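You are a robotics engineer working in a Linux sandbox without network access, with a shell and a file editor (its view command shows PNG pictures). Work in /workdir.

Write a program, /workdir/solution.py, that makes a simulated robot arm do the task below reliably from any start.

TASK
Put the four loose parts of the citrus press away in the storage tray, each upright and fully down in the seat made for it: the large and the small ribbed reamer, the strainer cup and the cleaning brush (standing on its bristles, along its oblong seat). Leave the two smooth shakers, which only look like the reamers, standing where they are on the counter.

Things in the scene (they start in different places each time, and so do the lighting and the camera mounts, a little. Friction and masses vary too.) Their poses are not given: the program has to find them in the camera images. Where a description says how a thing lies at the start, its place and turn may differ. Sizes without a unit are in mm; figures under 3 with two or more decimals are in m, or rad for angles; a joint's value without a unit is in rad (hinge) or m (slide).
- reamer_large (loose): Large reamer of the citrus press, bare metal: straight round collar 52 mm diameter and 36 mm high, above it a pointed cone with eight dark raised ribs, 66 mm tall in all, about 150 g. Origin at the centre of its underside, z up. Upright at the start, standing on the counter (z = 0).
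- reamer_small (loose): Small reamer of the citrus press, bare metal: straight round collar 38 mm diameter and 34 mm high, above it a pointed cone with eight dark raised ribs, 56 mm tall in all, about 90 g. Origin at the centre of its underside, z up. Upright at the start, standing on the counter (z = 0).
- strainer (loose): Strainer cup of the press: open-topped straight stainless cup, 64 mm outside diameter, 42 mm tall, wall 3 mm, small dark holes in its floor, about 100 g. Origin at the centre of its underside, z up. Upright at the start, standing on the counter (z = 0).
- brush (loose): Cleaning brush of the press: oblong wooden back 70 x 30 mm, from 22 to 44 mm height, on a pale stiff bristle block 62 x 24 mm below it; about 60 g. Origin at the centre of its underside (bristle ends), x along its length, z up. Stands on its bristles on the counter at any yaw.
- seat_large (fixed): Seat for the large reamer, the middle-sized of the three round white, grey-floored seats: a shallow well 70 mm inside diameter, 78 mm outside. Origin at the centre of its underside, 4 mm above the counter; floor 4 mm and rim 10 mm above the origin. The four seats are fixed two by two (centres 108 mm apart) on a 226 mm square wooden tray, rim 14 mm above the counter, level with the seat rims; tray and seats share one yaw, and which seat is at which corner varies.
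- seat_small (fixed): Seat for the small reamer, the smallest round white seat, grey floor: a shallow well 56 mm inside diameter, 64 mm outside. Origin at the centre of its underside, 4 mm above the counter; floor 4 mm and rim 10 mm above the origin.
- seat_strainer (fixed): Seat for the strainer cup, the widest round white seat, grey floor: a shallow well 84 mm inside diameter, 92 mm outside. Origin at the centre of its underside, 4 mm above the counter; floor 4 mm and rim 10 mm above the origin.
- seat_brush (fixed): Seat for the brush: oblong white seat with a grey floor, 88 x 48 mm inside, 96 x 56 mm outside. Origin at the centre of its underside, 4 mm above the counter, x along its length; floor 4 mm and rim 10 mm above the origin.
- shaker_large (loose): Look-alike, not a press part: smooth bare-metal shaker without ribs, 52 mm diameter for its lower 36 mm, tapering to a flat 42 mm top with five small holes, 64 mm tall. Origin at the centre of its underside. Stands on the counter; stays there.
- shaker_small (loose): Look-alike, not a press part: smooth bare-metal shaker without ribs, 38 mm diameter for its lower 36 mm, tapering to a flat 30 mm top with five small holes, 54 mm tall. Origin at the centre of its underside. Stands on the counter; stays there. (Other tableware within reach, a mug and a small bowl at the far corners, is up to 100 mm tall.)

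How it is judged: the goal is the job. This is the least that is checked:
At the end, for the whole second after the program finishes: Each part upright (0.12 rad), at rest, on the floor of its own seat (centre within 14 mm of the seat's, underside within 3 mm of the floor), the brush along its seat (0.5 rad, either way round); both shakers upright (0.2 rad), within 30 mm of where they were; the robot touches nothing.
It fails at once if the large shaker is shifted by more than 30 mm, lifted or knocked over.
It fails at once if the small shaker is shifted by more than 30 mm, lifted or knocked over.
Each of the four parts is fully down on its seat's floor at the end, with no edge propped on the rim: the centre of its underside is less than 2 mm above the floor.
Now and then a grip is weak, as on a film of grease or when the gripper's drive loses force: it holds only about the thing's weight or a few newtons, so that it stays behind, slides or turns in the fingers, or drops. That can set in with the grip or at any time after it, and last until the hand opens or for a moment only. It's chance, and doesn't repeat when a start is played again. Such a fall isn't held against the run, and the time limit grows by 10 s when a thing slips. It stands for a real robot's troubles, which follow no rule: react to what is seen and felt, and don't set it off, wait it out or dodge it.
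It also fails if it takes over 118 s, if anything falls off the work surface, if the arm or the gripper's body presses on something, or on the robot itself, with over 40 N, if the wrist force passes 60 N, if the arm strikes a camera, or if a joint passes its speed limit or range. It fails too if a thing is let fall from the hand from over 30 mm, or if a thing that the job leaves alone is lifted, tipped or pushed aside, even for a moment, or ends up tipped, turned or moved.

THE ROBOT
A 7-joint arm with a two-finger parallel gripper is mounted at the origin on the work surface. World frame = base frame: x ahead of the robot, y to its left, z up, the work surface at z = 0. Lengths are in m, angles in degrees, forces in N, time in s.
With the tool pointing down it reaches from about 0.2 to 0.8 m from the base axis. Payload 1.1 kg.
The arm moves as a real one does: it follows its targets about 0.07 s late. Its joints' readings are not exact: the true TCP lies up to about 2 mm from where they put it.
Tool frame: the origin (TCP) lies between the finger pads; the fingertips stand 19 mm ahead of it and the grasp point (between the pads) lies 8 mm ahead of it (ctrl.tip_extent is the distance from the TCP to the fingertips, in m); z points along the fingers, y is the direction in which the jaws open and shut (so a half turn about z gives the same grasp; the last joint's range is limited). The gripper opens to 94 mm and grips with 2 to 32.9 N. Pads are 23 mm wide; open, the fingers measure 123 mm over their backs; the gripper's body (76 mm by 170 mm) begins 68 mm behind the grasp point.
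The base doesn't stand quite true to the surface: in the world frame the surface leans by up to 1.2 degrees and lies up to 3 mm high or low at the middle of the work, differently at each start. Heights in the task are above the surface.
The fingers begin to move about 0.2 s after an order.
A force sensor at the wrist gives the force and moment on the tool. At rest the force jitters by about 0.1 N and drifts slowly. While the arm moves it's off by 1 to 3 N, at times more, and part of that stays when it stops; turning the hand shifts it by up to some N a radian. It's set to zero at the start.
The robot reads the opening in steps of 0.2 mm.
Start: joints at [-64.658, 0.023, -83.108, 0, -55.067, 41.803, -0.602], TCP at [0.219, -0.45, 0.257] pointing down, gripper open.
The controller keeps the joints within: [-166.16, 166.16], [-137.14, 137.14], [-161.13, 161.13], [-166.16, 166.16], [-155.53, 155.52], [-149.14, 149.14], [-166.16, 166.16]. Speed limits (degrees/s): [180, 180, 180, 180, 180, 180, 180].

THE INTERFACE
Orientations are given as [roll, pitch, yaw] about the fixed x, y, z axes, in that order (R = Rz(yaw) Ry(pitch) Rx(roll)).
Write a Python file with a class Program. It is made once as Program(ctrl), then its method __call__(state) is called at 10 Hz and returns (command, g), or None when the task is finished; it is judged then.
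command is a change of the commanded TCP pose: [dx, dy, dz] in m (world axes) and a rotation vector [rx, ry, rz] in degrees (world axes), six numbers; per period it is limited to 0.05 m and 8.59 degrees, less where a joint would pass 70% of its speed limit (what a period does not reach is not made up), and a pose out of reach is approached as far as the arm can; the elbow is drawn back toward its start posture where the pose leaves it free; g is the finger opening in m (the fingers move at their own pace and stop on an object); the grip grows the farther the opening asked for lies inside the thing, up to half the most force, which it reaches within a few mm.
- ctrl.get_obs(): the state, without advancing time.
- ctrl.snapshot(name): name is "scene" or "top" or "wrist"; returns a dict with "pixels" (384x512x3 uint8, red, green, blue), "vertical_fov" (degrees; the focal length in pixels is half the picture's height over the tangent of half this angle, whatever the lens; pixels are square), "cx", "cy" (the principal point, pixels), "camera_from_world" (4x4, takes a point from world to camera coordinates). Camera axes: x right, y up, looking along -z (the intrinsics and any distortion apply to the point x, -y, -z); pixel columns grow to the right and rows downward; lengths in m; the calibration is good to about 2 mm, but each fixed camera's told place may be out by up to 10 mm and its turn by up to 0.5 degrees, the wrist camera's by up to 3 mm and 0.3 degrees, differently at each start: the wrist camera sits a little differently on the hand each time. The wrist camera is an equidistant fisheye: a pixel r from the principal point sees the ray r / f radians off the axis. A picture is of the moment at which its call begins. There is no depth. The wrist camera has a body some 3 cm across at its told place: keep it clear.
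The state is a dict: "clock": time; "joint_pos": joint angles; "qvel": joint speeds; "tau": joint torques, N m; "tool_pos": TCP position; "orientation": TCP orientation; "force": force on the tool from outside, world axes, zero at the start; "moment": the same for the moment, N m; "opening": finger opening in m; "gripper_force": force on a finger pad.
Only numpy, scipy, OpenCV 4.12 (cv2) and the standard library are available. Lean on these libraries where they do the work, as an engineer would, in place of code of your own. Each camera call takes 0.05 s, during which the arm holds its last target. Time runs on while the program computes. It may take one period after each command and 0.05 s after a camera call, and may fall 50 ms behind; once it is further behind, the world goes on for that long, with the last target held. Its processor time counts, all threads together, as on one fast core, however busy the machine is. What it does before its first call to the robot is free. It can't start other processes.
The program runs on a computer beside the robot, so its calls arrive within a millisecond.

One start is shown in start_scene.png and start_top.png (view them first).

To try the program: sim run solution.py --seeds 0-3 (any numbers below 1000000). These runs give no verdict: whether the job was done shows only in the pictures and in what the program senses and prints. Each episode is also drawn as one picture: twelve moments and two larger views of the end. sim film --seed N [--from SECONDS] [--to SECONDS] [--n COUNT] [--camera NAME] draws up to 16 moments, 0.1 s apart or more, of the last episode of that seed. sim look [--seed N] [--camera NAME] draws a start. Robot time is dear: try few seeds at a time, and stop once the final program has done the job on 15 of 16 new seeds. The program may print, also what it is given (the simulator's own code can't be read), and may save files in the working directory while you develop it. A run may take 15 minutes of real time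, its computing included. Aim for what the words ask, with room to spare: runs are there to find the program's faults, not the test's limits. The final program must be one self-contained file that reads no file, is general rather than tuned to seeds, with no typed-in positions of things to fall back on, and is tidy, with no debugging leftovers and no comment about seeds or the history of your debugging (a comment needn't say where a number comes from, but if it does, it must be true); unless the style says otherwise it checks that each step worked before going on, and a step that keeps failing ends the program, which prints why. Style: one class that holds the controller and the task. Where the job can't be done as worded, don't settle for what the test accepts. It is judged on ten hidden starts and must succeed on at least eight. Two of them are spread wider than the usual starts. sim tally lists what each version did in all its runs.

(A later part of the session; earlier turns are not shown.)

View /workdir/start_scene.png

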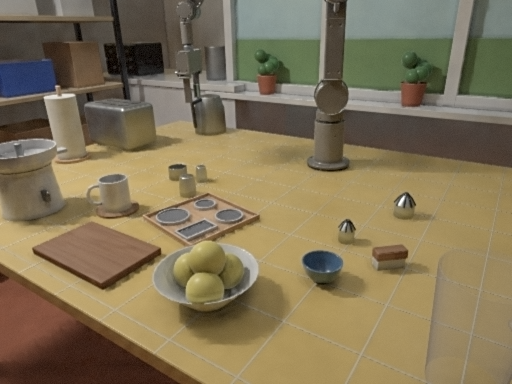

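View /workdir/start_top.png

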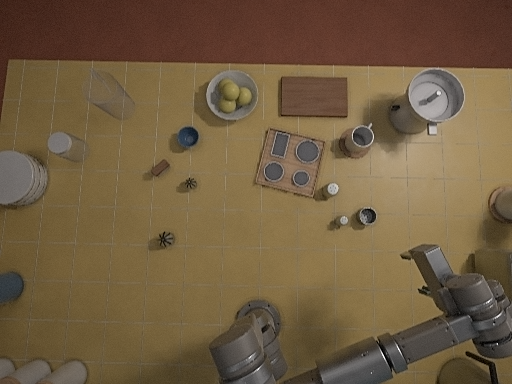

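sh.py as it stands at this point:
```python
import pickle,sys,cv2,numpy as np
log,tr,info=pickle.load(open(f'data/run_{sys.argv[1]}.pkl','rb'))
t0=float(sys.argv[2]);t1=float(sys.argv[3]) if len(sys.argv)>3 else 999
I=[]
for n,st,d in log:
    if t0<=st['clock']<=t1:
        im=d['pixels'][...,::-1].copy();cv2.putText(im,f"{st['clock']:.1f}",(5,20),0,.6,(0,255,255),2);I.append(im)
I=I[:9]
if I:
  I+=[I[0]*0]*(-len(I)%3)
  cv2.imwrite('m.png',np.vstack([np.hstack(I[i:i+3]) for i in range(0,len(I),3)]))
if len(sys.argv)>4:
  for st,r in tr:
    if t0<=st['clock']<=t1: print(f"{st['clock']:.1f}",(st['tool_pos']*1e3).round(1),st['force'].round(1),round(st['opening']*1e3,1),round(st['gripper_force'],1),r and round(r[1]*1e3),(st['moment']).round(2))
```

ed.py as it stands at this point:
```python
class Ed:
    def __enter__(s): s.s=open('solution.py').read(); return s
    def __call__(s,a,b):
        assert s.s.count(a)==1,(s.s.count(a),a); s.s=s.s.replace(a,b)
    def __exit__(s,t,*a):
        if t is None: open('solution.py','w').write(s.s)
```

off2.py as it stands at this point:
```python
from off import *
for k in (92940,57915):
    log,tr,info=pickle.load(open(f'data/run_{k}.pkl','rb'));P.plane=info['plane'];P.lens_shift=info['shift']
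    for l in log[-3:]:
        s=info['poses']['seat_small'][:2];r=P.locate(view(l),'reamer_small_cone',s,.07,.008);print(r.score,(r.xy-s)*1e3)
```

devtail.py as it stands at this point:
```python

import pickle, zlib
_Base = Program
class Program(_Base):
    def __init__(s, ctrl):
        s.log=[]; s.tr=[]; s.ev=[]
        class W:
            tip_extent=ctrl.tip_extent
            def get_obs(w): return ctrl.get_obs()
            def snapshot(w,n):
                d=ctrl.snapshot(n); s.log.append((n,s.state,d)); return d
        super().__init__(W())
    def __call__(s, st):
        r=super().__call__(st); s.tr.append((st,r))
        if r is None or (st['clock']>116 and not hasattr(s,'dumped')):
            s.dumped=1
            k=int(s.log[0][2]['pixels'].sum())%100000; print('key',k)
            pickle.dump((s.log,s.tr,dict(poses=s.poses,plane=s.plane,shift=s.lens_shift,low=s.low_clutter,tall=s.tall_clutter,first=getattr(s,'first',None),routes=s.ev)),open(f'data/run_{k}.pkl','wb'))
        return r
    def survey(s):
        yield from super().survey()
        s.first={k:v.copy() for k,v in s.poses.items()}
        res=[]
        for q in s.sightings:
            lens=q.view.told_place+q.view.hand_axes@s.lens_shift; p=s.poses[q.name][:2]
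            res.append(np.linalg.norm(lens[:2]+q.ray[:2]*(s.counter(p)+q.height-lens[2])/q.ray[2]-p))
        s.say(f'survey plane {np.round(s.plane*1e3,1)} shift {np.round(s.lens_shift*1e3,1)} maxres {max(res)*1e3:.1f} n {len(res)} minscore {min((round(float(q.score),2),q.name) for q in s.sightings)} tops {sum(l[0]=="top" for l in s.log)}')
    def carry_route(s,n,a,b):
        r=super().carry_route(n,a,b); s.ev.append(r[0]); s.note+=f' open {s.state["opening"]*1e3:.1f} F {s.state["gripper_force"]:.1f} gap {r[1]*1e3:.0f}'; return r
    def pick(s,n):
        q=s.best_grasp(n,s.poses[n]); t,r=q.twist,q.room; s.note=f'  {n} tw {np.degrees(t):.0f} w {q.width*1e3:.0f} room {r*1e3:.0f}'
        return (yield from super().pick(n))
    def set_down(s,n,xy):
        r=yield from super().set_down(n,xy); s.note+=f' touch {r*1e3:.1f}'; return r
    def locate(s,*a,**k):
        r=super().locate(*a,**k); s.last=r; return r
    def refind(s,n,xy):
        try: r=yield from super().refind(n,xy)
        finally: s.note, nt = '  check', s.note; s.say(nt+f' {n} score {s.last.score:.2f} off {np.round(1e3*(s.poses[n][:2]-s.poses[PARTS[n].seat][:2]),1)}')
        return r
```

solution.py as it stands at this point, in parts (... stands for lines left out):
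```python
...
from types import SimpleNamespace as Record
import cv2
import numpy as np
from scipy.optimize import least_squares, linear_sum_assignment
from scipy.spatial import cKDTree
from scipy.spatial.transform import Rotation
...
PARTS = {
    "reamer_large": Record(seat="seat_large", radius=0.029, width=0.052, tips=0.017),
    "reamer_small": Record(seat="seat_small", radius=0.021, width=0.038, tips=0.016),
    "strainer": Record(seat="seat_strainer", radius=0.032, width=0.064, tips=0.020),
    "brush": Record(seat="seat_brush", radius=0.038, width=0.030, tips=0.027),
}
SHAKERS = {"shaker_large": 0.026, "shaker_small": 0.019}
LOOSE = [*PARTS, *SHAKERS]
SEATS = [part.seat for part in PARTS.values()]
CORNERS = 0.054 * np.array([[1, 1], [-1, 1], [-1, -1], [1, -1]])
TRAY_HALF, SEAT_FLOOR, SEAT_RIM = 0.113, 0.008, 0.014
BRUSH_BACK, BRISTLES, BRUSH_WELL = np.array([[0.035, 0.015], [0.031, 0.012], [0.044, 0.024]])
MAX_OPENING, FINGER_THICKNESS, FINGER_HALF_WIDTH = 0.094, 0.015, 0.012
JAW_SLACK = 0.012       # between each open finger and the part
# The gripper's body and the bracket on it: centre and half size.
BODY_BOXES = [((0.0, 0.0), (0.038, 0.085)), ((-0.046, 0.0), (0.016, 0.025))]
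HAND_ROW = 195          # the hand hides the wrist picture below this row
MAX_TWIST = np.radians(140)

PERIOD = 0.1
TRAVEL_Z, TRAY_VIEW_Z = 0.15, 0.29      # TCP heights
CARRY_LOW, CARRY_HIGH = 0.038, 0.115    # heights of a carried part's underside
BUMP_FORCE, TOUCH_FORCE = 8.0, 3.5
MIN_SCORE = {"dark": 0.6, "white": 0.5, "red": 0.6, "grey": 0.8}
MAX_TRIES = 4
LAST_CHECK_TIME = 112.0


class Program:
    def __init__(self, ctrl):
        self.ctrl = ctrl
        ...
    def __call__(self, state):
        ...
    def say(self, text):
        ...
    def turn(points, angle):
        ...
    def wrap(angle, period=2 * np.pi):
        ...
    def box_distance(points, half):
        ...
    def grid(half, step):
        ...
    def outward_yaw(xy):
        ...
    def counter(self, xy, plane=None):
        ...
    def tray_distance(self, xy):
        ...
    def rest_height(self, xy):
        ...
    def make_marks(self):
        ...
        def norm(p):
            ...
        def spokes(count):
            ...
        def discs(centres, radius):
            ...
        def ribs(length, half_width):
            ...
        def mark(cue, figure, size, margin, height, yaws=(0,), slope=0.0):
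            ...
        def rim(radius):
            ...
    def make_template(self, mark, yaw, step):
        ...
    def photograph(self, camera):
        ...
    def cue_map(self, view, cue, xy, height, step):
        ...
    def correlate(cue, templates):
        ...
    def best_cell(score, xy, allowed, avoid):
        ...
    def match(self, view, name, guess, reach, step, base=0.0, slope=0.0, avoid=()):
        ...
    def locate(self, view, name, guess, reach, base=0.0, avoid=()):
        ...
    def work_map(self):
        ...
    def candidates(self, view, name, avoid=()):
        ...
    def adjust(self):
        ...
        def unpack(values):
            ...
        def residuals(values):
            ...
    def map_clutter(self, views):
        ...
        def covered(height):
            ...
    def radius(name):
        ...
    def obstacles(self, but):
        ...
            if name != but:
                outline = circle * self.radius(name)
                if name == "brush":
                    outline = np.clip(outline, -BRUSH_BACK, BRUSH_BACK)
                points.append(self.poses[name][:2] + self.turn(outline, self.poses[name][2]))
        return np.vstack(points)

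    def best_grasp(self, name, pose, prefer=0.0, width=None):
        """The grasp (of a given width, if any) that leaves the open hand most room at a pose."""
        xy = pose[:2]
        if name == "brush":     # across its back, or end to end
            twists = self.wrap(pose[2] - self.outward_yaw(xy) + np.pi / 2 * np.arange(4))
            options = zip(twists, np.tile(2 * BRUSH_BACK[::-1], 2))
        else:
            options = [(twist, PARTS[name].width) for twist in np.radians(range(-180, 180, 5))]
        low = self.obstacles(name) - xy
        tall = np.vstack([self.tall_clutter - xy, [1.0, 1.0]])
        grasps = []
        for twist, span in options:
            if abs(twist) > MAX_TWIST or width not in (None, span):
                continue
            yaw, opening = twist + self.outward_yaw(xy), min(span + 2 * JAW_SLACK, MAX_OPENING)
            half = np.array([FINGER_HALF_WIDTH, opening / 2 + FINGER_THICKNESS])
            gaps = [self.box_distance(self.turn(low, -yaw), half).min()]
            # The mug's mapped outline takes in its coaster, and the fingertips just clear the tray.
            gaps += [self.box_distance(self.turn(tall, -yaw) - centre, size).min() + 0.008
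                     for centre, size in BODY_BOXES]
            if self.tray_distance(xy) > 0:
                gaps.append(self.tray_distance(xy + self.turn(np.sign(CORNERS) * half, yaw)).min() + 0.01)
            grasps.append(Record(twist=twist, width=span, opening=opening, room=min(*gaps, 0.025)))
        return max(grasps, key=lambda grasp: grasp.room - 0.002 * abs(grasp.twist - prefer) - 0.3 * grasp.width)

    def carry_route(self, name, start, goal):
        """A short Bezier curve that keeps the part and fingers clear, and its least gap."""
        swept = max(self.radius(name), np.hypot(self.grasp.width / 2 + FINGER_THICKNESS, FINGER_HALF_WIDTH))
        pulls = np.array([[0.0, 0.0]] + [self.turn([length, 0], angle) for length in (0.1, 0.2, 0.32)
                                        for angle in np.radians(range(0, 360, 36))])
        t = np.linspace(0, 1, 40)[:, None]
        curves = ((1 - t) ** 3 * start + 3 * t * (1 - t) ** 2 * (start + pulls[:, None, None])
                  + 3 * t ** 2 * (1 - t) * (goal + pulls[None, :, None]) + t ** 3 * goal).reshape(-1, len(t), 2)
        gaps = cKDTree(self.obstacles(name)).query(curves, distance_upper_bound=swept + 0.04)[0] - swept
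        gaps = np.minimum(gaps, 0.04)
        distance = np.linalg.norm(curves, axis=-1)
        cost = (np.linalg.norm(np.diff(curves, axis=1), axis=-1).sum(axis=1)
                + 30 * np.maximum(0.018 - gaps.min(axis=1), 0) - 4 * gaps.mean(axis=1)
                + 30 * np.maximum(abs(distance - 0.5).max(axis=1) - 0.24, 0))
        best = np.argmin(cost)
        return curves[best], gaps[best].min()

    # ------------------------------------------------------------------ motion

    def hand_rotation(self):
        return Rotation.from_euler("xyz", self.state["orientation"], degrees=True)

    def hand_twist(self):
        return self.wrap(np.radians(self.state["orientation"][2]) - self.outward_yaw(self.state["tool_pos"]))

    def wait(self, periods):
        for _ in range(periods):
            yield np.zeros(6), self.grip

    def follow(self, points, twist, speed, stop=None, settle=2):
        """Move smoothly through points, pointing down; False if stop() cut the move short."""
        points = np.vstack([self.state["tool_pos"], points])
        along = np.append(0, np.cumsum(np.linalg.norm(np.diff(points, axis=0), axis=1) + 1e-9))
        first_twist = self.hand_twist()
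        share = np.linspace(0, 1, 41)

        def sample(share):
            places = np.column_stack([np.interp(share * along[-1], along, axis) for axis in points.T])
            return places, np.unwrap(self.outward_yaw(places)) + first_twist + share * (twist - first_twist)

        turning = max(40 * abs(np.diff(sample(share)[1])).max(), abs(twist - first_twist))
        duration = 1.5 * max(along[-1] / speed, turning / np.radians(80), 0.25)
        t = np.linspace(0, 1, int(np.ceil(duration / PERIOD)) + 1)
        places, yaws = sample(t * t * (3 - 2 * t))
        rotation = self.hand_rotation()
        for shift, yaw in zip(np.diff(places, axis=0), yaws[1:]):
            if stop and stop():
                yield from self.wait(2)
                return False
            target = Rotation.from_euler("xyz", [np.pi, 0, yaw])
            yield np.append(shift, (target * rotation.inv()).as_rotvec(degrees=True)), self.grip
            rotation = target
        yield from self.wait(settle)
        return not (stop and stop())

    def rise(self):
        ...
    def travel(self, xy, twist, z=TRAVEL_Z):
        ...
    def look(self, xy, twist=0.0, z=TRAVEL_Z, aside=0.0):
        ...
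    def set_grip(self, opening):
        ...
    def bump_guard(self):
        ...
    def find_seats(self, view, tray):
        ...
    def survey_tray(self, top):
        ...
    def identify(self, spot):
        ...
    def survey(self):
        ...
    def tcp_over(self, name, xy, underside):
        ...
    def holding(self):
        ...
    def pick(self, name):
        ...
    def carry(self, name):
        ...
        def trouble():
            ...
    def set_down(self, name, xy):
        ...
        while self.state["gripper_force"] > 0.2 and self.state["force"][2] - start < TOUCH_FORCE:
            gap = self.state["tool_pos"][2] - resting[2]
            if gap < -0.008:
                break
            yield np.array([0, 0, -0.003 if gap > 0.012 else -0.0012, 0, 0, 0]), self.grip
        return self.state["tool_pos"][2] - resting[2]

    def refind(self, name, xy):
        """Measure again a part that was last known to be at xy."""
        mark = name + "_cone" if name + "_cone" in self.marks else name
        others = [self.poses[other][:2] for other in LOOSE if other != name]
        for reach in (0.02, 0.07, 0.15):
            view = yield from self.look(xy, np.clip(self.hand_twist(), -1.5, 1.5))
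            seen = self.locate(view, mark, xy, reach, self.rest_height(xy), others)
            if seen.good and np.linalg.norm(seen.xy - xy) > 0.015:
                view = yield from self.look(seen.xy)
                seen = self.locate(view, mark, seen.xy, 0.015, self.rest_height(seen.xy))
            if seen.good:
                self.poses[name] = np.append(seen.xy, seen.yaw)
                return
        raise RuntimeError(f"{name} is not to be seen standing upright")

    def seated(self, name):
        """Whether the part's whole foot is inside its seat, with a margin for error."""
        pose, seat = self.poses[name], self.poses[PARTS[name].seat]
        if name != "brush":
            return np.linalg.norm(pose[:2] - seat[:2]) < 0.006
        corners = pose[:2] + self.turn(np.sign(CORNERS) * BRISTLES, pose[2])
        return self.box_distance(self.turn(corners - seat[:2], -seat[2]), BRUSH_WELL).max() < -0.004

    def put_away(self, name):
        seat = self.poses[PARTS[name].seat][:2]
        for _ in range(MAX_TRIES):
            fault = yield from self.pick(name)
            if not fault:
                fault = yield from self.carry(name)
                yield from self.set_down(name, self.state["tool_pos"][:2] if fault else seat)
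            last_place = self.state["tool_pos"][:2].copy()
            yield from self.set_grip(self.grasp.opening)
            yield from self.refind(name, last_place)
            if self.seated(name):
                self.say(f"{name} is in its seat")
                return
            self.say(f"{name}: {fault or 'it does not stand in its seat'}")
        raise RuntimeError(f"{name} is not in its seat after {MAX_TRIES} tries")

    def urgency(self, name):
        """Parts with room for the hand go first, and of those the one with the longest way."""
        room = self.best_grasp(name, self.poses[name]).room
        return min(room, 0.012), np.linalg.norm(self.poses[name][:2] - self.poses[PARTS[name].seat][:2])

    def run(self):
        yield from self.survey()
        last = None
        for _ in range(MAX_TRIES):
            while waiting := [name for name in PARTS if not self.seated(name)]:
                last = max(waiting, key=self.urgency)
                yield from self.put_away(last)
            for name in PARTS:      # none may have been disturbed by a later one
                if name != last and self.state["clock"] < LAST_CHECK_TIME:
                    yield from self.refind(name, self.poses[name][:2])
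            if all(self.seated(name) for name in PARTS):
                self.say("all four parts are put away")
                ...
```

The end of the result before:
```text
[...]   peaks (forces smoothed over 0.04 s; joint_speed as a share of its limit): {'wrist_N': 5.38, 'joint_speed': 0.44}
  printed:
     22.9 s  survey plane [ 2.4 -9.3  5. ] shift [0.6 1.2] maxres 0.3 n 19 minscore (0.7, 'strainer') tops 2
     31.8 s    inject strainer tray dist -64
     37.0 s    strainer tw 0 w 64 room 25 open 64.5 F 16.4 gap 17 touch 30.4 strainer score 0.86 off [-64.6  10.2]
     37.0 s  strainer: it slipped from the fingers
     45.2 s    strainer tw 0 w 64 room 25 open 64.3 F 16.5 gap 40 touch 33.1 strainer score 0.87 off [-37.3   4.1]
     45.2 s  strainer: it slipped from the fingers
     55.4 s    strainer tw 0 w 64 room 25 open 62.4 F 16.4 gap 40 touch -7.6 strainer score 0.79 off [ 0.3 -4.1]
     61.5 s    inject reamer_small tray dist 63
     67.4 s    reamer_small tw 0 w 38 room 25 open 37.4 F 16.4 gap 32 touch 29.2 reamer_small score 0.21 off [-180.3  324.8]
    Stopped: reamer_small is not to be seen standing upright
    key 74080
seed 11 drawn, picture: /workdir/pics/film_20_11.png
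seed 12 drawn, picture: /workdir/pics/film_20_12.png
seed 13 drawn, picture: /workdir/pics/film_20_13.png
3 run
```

```bash
cd /workdir; cat > sh2.py <<'E'
import pickle,sys,cv2,numpy as np
I=[]
for a in sys.argv[1:]:
    k,t=a.split(':');log=pickle.load(open(f'data/run_{k}.pkl','rb'))[0]
    n,st,d=min(log,key=lambda l:abs(l[1]['clock']-float(t)))
    im=cv2.resize(d['pixels'][:230,100:412,::-1],None,fx=1.6,fy=1.6,interpolation=cv2.INTER_CUBIC);cv2.putText(im,f"{k} {st['clock']:.1f}",(5,20),0,.6,(0,255,255),2);I.append(im)
I+=[I[0]*0]*(-len(I)%3)
cv2.imwrite('m.png',np.vstack([np.hstack(I[i:i+3]) for i in range(0,len(I),3)]))
E
python3 sh.py 74080 41 43.2 v | cut -c1-70;python3 sh.py 74080 61.3 62.5 v | cut -c1-70; python3 sh.py 48871 39 40.2 v | cut -c1-70; python3 sh2.py 48871:31.7 48871:43.8 48871:61.7 24689:30.7 74080:37 74080:45.2 74080:55.4 74080:67.4 69361:65.3
```

View /workdir/m.png

```text
41.0 [575.1 -61.8  80.2] [ 0.6 -0.2 -1.8] 64.3 16.4 54 [0.   0.08 0.  
41.1 [583.8 -62.8  82.7] [ 0.   0.3 -1.4] 62.4 10.6 54 [-0.05  0.05 -0
41.2 [602.  -64.9  82.9] [ 0.7 -1.6  0.5] 58.8 0.0 54 [-0.    0.02 -0.
41.4 [616.8 -66.6  81.6] [ 1.8 -0.8  0.3] 54.6 0.0 54 [-0.02 -0.13 -0.
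41.5 [616.5 -66.6  80.7] [ 1.1 -0.   0.7] 54.1 0.0 54 [-0.   -0.03  0.
41.5 [616.4 -66.6  80.6] [ 0.5 -0.3 -0.5] 54.1 0.0 88 [-0.    0.03 -0.
41.6 [616.7 -66.6  80.8] [ 0.7 -0.3  0.1] 54.1 0.0 88 [-0.01 -0.01 -0.
41.8 [616.9 -66.6  80.8] [ 0.8 -0.2  0.1] 54.1 0.0 88 [ 0.    0.   -0.
41.9 [617.  -66.6  80.8] [ 0.6 -0.4  0.2] 66.5 0.0 88 [-0.01  0.   -0.
42.0 [616.9 -66.6  80.1] [ 1.4 -0.   0.8] 83.8 0.0 88 [-0.01 -0.01  0.
42.0 [615.9 -66.5  78.7] [ 0.8 -0.1  0.2] 87.5 0.0 88 [-0.    0.01 -0.
42.1 [615.5 -66.5  77.9] [ 0.8  0.1 -0.1] 87.9 0.0 88 [-0.    0.    0.
42.2 [615.4 -66.4  77.9] [ 1.3  0.1 -0. ] 87.9 0.0 88 [-0.01 -0.    0.
42.4 [614.2 -66.3  77.9] [ 0.7 -0.1 -0. ] 87.9 0.0 88 [-0.01 -0.02  0.
42.5 [611.1 -65.9  83.4] [ 1.6 -0.2 -0.4] 87.9 0.0 88 [ 0.    0.04 -0.
42.5 [612.9 -66.2  98.9] [ 1.1  0.6 -0.2] 87.9 0.0 88 [-0.   -0.01 -0.
42.6 [614.9 -66.4 116.2] [ 0.7 -0.5  0.2] 87.9 0.0 88 [-0.01 -0.01  0.
42.8 [615.7 -66.1 130.9] [-0.2  0.3  0.2] 87.9 0.0 88 [-0.01 -0.01 -0.
42.9 [616.  -65.9 141.9] [1.  0.  0.3] 87.9 0.0 88 [-0.01  0.   -0.01]
43.0 [616.1 -65.9 148.5] [ 0.7 -0.1  0.7] 87.9 0.0 88 [-0.   -0.01 -0.
43.0 [615.8 -65.9 150.1] [ 0.7 -0.2  0.1] 87.9 0.0 88 [-0.01 -0.   -0.
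43.1 [613.4 -66.5 151.7] [ 1.7  0.5 -0.3] 87.9 0.0 88 [ 0.01 -0.06 -0.
61.4 [555.7 195.4  75.9] [0.4 1.3 1.9] 37.4 15.4 28 [-0.01  0.02 -0.02
61.5 [565.5 178.9  75.8] [-0.1 -0.1 -0.3] 37.4 15.4 40 [-0.01 -0.01 -0
61.6 [575.2 162.4  75.7] [ 0.6 -0.5 -0.4] 37.4 15.4 40 [-0.01 -0.01 -0
61.7 [585.1 146.5  75.6] [ 0.5 -0.8  0.3] 37.4 15.4 28 [-0.01  0.02 -0
61.8 [596.4 131.3  75.6] [ 0.5 -1.6 -0.5] 39.6 0.0 28 [-0.   -0.   -0.
61.9 [606.7 116.6  75.1] [ 1.8 -0.4 -1.2] 40.0 0.0 28 [-0.01 -0.01 -0.
62.0 [616.  102.6  74.4] [ 0.9 -0.7  0.3] 30.7 0.0 28 [-0.01 -0.   -0.
62.1 [622.3  93.   73.7] [ 1.  -0.8  0.1] 28.3 0.0 28 [-0.09 -0.06 -0.
62.2 [622.2  92.6  73.5] [ 0.3 -0.2  0.2] 28.1 0.0 28 [-0.03 -0.   -0.
62.3 [622.2  92.6  73.5] [ 0.1 -0.4  0.1] 27.9 0.0 62 [-0.02 -0.   -0.
62.4 [622.2  92.6  73.5] [ 0.4 -0.3  0.3] 27.9 0.0 62 [-0.   -0.01 -0.
62.5 [622.2  92.6  73.5] [ 0.3 -0.3  0.3] 27.9 0.0 62 [-0.02  0.   -0.
39.0 [470.1 -35.   82.3] [ 1.6 -2.5 -0.5] 29.9 16.4 20 [-0.    0.01  0
39.1 [479.6 -19.7  82.4] [1.3 0.6 0.7] 29.9 16.4 20 [-0.   -0.    0.01
39.2 [489.1  -5.2  82.4] [1.2 0.2 1. ] 29.9 16.4 32 [-0.01 -0.    0.01
39.4 [498.5   8.5  82.4] [ 0.5 -0.   1.2] 29.9 16.4 32 [-0.01  0.01  0
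39.5 [507.6  21.4  82.5] [ 2.5  1.  -0.1] 29.9 16.4 20 [-0.01  0.01  0
39.5 [516.4  33.2  82.6] [ 1.6  1.2 -0.3] 31.7 0.0 20 [-0.  0.  0.]
39.6 [524.7  44.1  82.7] [ 0.  -0.1  1.6] 31.9 0.0 20 [-0.01  0.   -0.
39.8 [532.3  53.9  82.7] [-0.8  0.9 -0.2] 22.6 0.0 20 [0.   0.   0.01]
39.9 [537.8  60.2  82.6] [ 0.6  0.7 -0. ] 20.4 0.0 20 [ 0.03 -0.03 -0.
40.0 [538.5  60.7  82.3] [-0.1 -0.1  0.5] 20.0 0.0 20 [0.01 0.02 0.  ]
40.0 [539.4  60.7  82.2] [0.1 0.  0.3] 20.0 0.0 54 [-0.    0.    0.01]
40.1 [540.1  60.8  81.9] [ 0.  -0.2 -0.2] 20.0 0.0 54 [-0.01  0.01  0.
```

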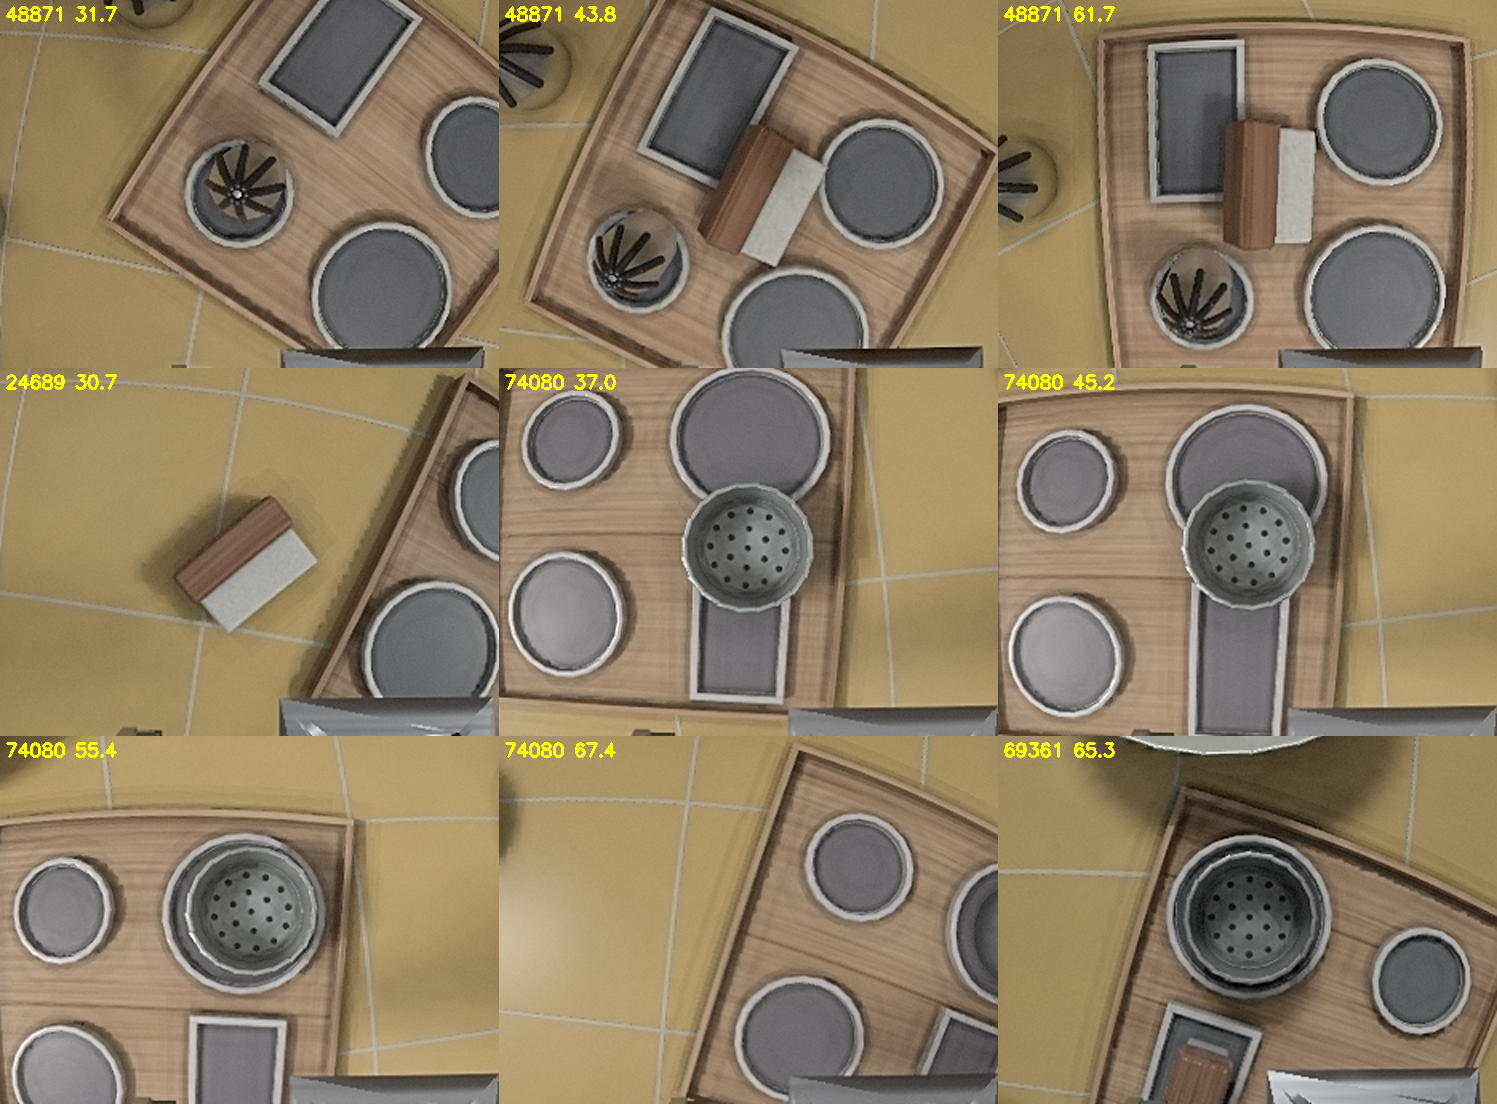

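```bash
cd /workdir; python3 sh.py 74080 39.6 41.2 v | cut -c1-100; sim film --seed 13 --from 61.6 --to 63.1 --n 6 --camera scene;  sim film --seed 13 --from 40.2 --to 41.3 --n 6 --camera wrist
```

```text
39.6 [573.7 -60.8  47.5] [ 0.3 -0.2 -0.1] 87.9 0.0 88 [-0.01  0.   -0.01]
39.8 [573.8 -60.8  47.5] [ 0.  -0.1  0.1] 87.9 0.0 54 [-0.01  0.01 -0.01]
39.9 [573.8 -60.8  47.5] [ 0.2 -0.3 -0.1] 87.9 0.0 54 [-0.01  0.01 -0.01]
40.0 [573.8 -60.8  47.6] [ 0.3 -0.3  0. ] 87.9 0.0 54 [-0.01  0.   -0.01]
40.0 [573.8 -60.8  47.6] [ 0.2 -0.3  0.1] 75.4 0.0 54 [-0.01  0.   -0.01]
40.1 [573.9 -60.9  47.5] [ 0.4  0.3 -0.1] 64.3 16.5 54 [0.06 0.02 0.  ]
40.2 [573.9 -60.9  47.5] [ 0.1 -0.3  0. ] 64.3 16.5 54 [ 0.01  0.03 -0.  ]
40.4 [573.9 -61.   47.5] [0.6 0.3 0. ] 64.3 16.4 54 [ 0.08 -0.   -0.01]
40.5 [572.4 -61.4  48. ] [ 1.  -0.5 -1.3] 64.3 16.4 54 [-0.01 -0.04 -0.01]
40.5 [569.3 -61.1  54.2] [ 0.5 -0.6 -1.2] 64.3 16.5 54 [-0.    0.05 -0.01]
40.6 [571.8 -61.4  66.2] [ 1.2  0.2 -0.5] 64.3 16.5 54 [-0.01 -0.   -0.  ]
40.8 [573.8 -61.6  75.5] [ 0.9 -0.4 -1.3] 64.3 16.4 54 [-0.01 -0.02 -0.01]
40.9 [574.2 -61.7  78.5] [ 0.6 -0.  -1. ] 64.3 16.4 54 [-0.01  0.    0.01]
41.0 [573.8 -61.6  78.4] [ 1.  -0.1 -1.2] 64.3 16.4 54 [0.   0.01 0.02]
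41.0 [575.1 -61.8  80.2] [ 0.6 -0.2 -1.8] 64.3 16.4 54 [0.   0.08 0.  ]
41.1 [583.8 -62.8  82.7] [ 0.   0.3 -1.4] 62.4 10.6 54 [-0.05  0.05 -0.1 ]
picture: /workdir/pics/part_1_13.png
picture: /workdir/pics/part_2_13.png
```

View /workdir/pics/part_1_13.png

View /workdir/pics/part_2_13.png

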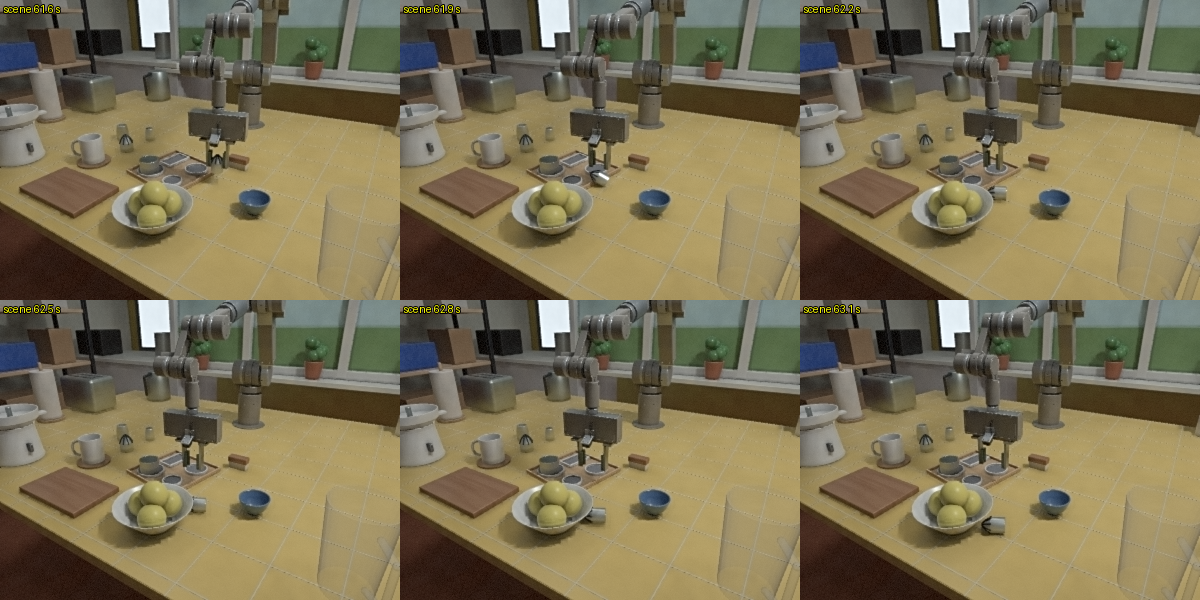

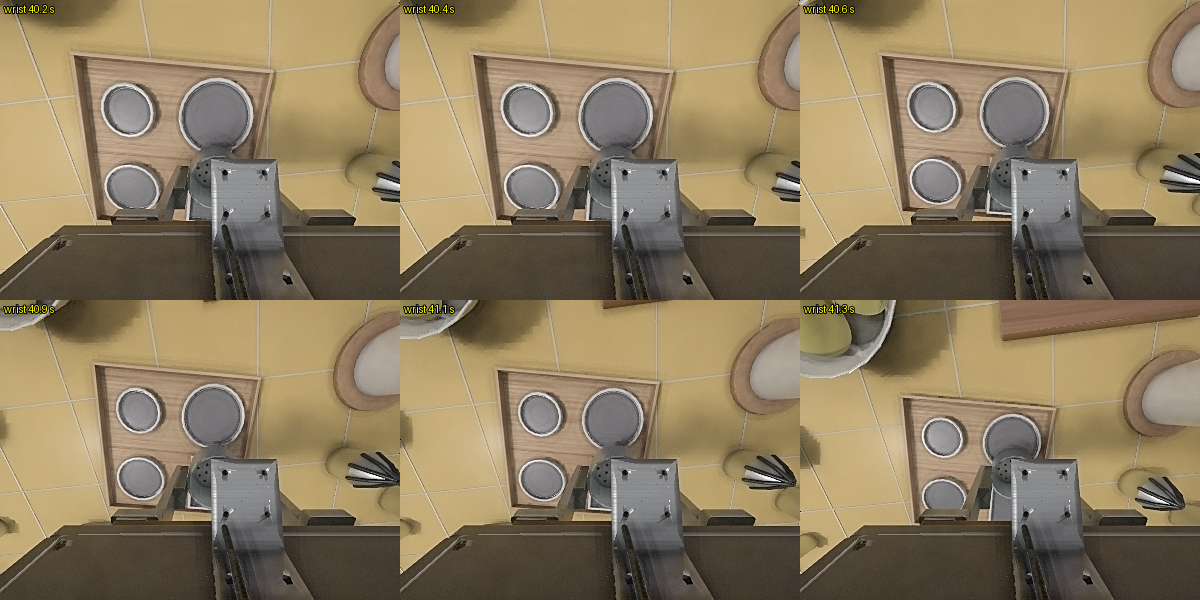

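```bash
cd /workdir; python3 - <<'E'
from ed import Ed
with Ed() as rep:
    s=rep.s
    a=s.index("    def carry_route(");b=s.index("    # ------------------------------------------------------------------ motion")
    rep(s[a:b],'''    def carry_speeds(self, xy):
        """Slow over the tray, where a part that slips out lands on rims."""
        return np.interp(self.tray_distance(xy), [0.02, 0.06], [0.09, 0.18])

    def carry_route(self, name, goal, twist):
        """A quick Bezier curve that keeps the held part and the fingers clear, and its least gap."""
        start, first_twist = self.state["tool_pos"][:2], self.hand_twist()
        pulls = np.array([[0.0, 0.0]] + [self.turn([length, 0], angle) for length in (0.1, 0.2, 0.32)
                                        for angle in np.radians(range(0, 360, 36))])
        t = np.linspace(0, 1, 40)[:, None]
        curves = ((1 - t) ** 3 * start + 3 * t * (1 - t) ** 2 * (start + pulls[:, None, None])
                  + 3 * t ** 2 * (1 - t) * (goal + pulls[None, :, None]) + t ** 3 * goal).reshape(-1, len(t), 2)
        steps = np.linalg.norm(np.diff(curves, axis=1, prepend=curves[:, :1]), axis=-1)
        times = np.cumsum(steps / self.carry_speeds(curves) + 1e-9, axis=1)
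        yaws = self.outward_yaw(curves) + first_twist + (twist - first_twist) * times / times[:, -1:]

        # The footprint as pairs of discs: their bearing from the hand's yaw, offset and radius.
        discs = [(np.pi / 2, (self.grasp.width + FINGER_THICKNESS) / 2, 0.015)]
        if name == "brush":
            discs.append((0.0 if self.grasp.width == PARTS[name].width else np.pi / 2, 0.018, 0.024))
        else:
            discs.append((0.0, 0.0, self.radius(name)))
        tree, gaps = cKDTree(self.obstacles(name)), 0.04
        for bearing, offset, radius in discs:
            direction = np.dstack([np.cos(yaws + bearing), np.sin(yaws + bearing)])
            for side in {offset, -offset}:
                nearest = tree.query(curves + side * direction, distance_upper_bound=radius + 0.04)[0]
                gaps = np.minimum(gaps, nearest - radius)
        overreach = np.maximum(abs(np.linalg.norm(curves, axis=-1) - 0.5).max(axis=1) - 0.24, 0)
        cost = times[:, -1] + 200 * (np.maximum(0.02 - gaps.min(axis=1), 0) + overreach) - 30 * gaps.mean(axis=1)
        best = np.argmin(cost)
        return curves[best], gaps[best].min()

''')
    rep('''        along = np.append(0, np.cumsum(np.linalg.norm(np.diff(points, axis=0), axis=1) + 1e-9))
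''','''        steps = np.linalg.norm(np.diff(points, axis=0), axis=1)
        times = np.append(0, np.cumsum(steps / speed + 1e-9))
''')
    rep("np.interp(share * along[-1], along, axis)","np.interp(share * times[-1], times, axis)")
    rep("max(along[-1] / speed, turning / np.radians(80), 0.25)","max(times[-1], turning / np.radians(80), 0.25)")
    rep("def best_grasp(self, name, pose, prefer=0.0, width=None):","def best_grasp(self, name, pose, prefer=0.0, width=None, slack=JAW_SLACK, across=None):")
    rep('''"""The grasp (of a given width, if any) that leaves the open hand most room at a pose."""''',
        '''"""The grasp that leaves the open hand most room; of a width or across a yaw, if given."""''')
    rep('''            if abs(twist) > MAX_TWIST or width not in (None, span):
                continue
            yaw, opening = twist + self.outward_yaw(xy), min(span + 2 * JAW_SLACK, MAX_OPENING)
''','''            yaw, opening = twist + self.outward_yaw(xy), min(span + 2 * slack, MAX_OPENING)
            crosswise = across is None or abs(self.wrap(yaw - across, np.pi)) > np.radians(60)
            if abs(twist) > MAX_TWIST or width not in (None, span) or not crosswise:
                continue
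''')
    s=rep.s
    a=s.index("    def pick(");b=s.index("    def refind(")
    rep(s[a:b],'''    def pick(self, name, slack, across):
        """Take hold of a part; returns what went wrong, if anything."""
        xy = self.poses[name][:2]
        self.grasp = self.best_grasp(name, self.poses[name], slack=slack, across=across)
        twist, self.grip = self.grasp.twist, self.grasp.opening
        yield from self.travel(xy, twist)
        around = self.tcp_over(name, xy, self.rest_height(xy))
        if not (yield from self.follow(around, twist, 0.15, self.bump_guard())):
            return "the hand met something on the way down"
        yield from self.set_grip(self.grasp.width - 0.010)
        if not self.holding():
            return f"the fingers closed to {1000 * self.state['opening']:.0f} mm"
        return None

    def carry(self, name):
        """Bring the held part over its seat; returns what went wrong, if anything."""
        start, seat = self.state["tool_pos"][:2].copy(), self.poses[PARTS[name].seat]
        twist = self.best_grasp(name, seat, self.hand_twist(), self.grasp.width).twist
        route, gap = self.carry_route(name, seat[:2], twist)
        height = CARRY_LOW if gap > 0.009 else CARRY_HIGH
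        bumped = self.bump_guard()

        def trouble():
            if not self.holding():
                return "it slipped from the fingers"
            if bumped():
                return "it met something on the way"
            over_counter = self.tray_distance(self.state["tool_pos"][:2]) > self.radius(name) + 0.04
            if self.state["gripper_force"] < WEAK_GRIP and over_counter and height == CARRY_LOW:
                return "the grip went weak"
            return None

        legs = [(start, height, self.hand_twist(), 0.08), (route, height, twist, self.carry_speeds(route))]
        if height > CARRY_LOW:
            legs.append((seat[:2], CARRY_LOW, twist, 0.1))
        for xy, underside, leg_twist, speed in legs:
            if fault := (yield from self.follow(self.tcp_over(name, xy, underside), leg_twist, speed, trouble)):
                return fault
        return None

    def set_down(self, name, xy):
        """Lower the held part until it is felt to stand; True if it does so at the height expected."""
        resting = self.tcp_over(name, xy, self.rest_height(xy))[0]
        start = self.state["force"][2]
        yield np.append(resting[:2] - self.state["tool_pos"][:2], np.zeros(4)), self.grip
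        while True:
            gap = self.state["tool_pos"][2] - resting[2]
            if self.state["force"][2] - start > TOUCH_FORCE:
                return gap < 0.005 and self.holding()
            if gap < -0.012 or (self.state["gripper_force"] < 0.2 and not self.holding()):
                return False
            yield np.array([0, 0, -0.003 if gap > 0.012 else -0.0012, 0, 0, 0]), self.grip

''')
    rep("if not (yield from self.follow(around, twist, 0.15, self.bump_guard())):","if (yield from self.follow(around, twist, 0.15, self.bump_guard())):")
    rep("False if stop() cut the move short.","cut short by, and returns, a true stop().")
    rep('''            if stop and stop():
                yield from self.wait(2)
                return False
''','''            if reason := stop():
                yield from self.wait(2)
                return reason
''')
    rep("return not (stop and stop())","return stop()")
    rep("stop=None, settle","stop=lambda: None, settle")
    s=rep.s
    a=s.index("    def put_away(");b=s.index("    def urgency(")
    rep(s[a:b],'''    def put_away(self, name):
        """Seat one part.

        From above, a part that leans on a rim can look seated. So one that may have sat
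        askew in the hand is taken again with the jaws across, which centres it both ways.
        """
        seat, across = self.poses[PARTS[name].seat][:2], None
        for _ in range(MAX_TRIES):
            on_counter = self.tray_distance(self.poses[name][:2]) > self.radius(name)
            fault = yield from self.pick(name, JAW_SLACK if on_counter else 0.02, across)
            sure = False
            if not fault:
                fault = yield from self.carry(name)
                level = yield from self.set_down(name, self.state["tool_pos"][:2] if fault else seat)
                sure = level and (on_counter or across is not None)
            place, yaw = self.state["tool_pos"][:2].copy(), np.radians(self.state["orientation"][2])
            yield from self.set_grip(self.grasp.opening)
            yield from self.refind(name, place)
            if not fault and not self.seated(name):
                fault = "it does not stand in its seat"
            if sure and not fault:
                self.say(f"{name} is in its seat")
                return
            self.say(f"{name}: {fault or 'it may lean on the rim'}")
            across = None if fault else yaw
        raise RuntimeError(f"{name} is not in its seat after {MAX_TRIES} tries")

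''')
    rep("0.038, 0.115","0.030, 0.115")
    rep("BUMP_FORCE, TOUCH_FORCE = 8.0, 3.5","BUMP_FORCE, TOUCH_FORCE, WEAK_GRIP = 8.0, 3.5, 8.0     # N")
    rep("MAX_TRIES = 4","MAX_TRIES = 5")
    rep('''"dark": 0.6,''','''"dark": 0.55,''')
E
python3 - <<'E'
s=open('/workdir/devtail.py').read()
s=s.replace("def pick(s,n):","def pick(s,n,sl,ac):").replace("s.best_grasp(n,s.poses[n])","s.best_grasp(n,s.poses[n],slack=sl,across=ac)").replace("super().pick(n)","super().pick(n,sl,ac)")
s=s.replace("s.note+=f' touch {r*1e3:.1f}'","""g=s.state['tool_pos'][2]-s.tcp_over(n,xy,s.rest_height(xy))[0,2]; s.note+=f' touch {g*1e3:.1f} {r}'""")
open('/workdir/devtail.py','w').write(s)
E
cat solution.py devtail.py inj.py > devinj.py; sim run devinj.py --seeds 11-13
```

```text
seed 11: ran (36.6 s, 2.7 s of it while the program computed)
  peaks (forces smoothed over 0.04 s; joint_speed as a share of its limit): {'wrist_N': 2.02, 'joint_speed': 0.44}
  printed:
     20.5 s  survey plane [-2.6  5.7 -5.9] shift [-2.9  1. ] maxres 0.2 n 19 minscore (0.79, 'seat_large') tops 2
     30.6 s    inject reamer_small tray dist -80
     35.2 s    reamer_small tw 0 w 38 room 25 open 37.2 F 16.4 gap 40 touch 22.3 False reamer_small score 0.37 off [ 171.3 -449.4]
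    Stopped: reamer_small is not to be seen standing upright
    key 48871
seed 12: ran (129.93 s, 3.13 s of it while the program computed)
  peaks (forces smoothed over 0.04 s; joint_speed as a share of its limit): {'wrist_N': 26.07, 'joint_speed': 0.44}
  printed:
     18.8 s  survey plane [  3.6   5.9 -12.6] shift [ 0.6 -1.8] maxres 0.2 n 19 minscore (0.79, 'seat_brush') tops 2
     24.8 s    inject brush tray dist 100
     29.8 s    brush tw 13 w 70 room 25 open 69.9 F 16.4 gap 21 touch 30.1 False brush score 0.95 off [-57.1 252.9]
     29.8 s  brush: it slipped from the fingers
     41.9 s    brush tw -52 w 30 room 25 open 29.9 F 16.4 gap 40 touch -1.2 True brush score 0.93 off [-2.4 -0.5]
     41.9 s  brush is in its seat
     49.8 s    inject reamer_large tray dist 16
     54.9 s    reamer_large tw -35 w 52 room 25 open 51.5 F 16.4 gap 23 touch 21.4 False reamer_large score 0.58 off [-50.7 -10.5]
     54.9 s  reamer_large: it slipped from the fingers
     66.0 s    reamer_large tw -35 w 52 room 25 open 51.5 F 16.4 gap 34 touch 1.7 True reamer_large score 0.88 off [-5.9  4.5]
     66.0 s  reamer_large: it does not stand in its seat
     76.2 s    reamer_large tw 0 w 52 room 25 open 51.9 F 16.3 gap 40 touch -1.0 True reamer_large score 0.92 off [-1.9 -1.5]
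     76.2 s  reamer_large: it may lean on the rim
     85.1 s    reamer_large tw -60 w 52 room 25 open 51.3 F 16.4 gap 40 touch -2.5 True reamer_large score 0.93 off [-0.6 -2.2]
     85.1 s  reamer_large is in its seat
     92.5 s    inject strainer tray dist 48
     98.4 s    strainer tw -5 w 64 room 25 open 63.6 F 16.4 gap 40 touch 22.3 False strainer score 0.82 off [19.1 79.4]
     98.4 s  strainer: it slipped from the fingers
    109.4 s    strainer tw 70 w 64 room 19 open 62.4 F 16.4 gap 27 touch -12.4 False strainer score 0.81 off [4.5 2.4]
    109.4 s  strainer: it may lean on the rim
    key 24689
    117.8 s    strainer tw -20 w 64 room 25 open 63.8 F 16.4 gap 40 touch -0.0 True strainer score 0.78 off [-1.7 -3.7]
    117.8 s  strainer is in its seat
    128.6 s    reamer_small tw 0 w 38 room 25 open 37.2 F 16.5 gap 31 touch 0.9 True reamer_small score 0.86 off [ 0.1 -1.3]
    128.6 s  reamer_small is in its seat
    128.6 s  all four parts are put away
    key 24689
seed 13: ran (70.9 s, 2.75 s of it while the program computed)
  peaks (forces smoothed over 0.04 s; joint_speed as a share of its limit): {'wrist_N': 12.76, 'joint_speed': 0.44}
  printed:
     22.9 s  survey plane [  2.6 -10.1   4.9] shift [0.6 1.2] maxres 0.3 n 19 minscore (0.69, 'strainer') tops 2
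     32.0 s    inject strainer tray dist -94
     36.5 s    strainer tw 0 w 64 room 25 open 64.5 F 16.4 gap 24 touch 21.9 False strainer score 0.81 off [-51.4  61.2]
     36.5 s  strainer: it slipped from the fingers
     43.1 s    strainer tw 0 w 64 room 25 open 66.5 F 16.2 gap 40 touch -0.5 True strainer score 0.78 off [-47.8  56.1]
     43.1 s  strainer: it met something on the way
     54.4 s    strainer tw 0 w 64 room 25 open 68.5 F 15.6 gap 40 touch 2.2 True strainer score 0.80 off [ 2.3 -7.8]
     54.4 s  strainer: it does not stand in its seat
     61.5 s    strainer tw 0 w 64 room 25 open 63.4 F 16.5 gap 40 touch 2.4 True strainer score 0.79 off [ 1.8 -8.8]
     61.5 s  strainer: it met something on the way
     69.5 s    strainer tw 0 w 64 room 25 open 63.8 F 16.5 gap 40 touch 5.3 False strainer score 0.81 off [  4.5 -12.5]
     69.5 s  strainer: it met something on the way
    Stopped: strainer is not in its seat after 5 tries
    key 74080
seed 11 drawn, picture: /workdir/pics/film_23_11.png
seed 12 drawn, picture: /workdir/pics/film_23_12.png
seed 13 drawn, picture: /workdir/pics/film_23_13.png
3 run
```

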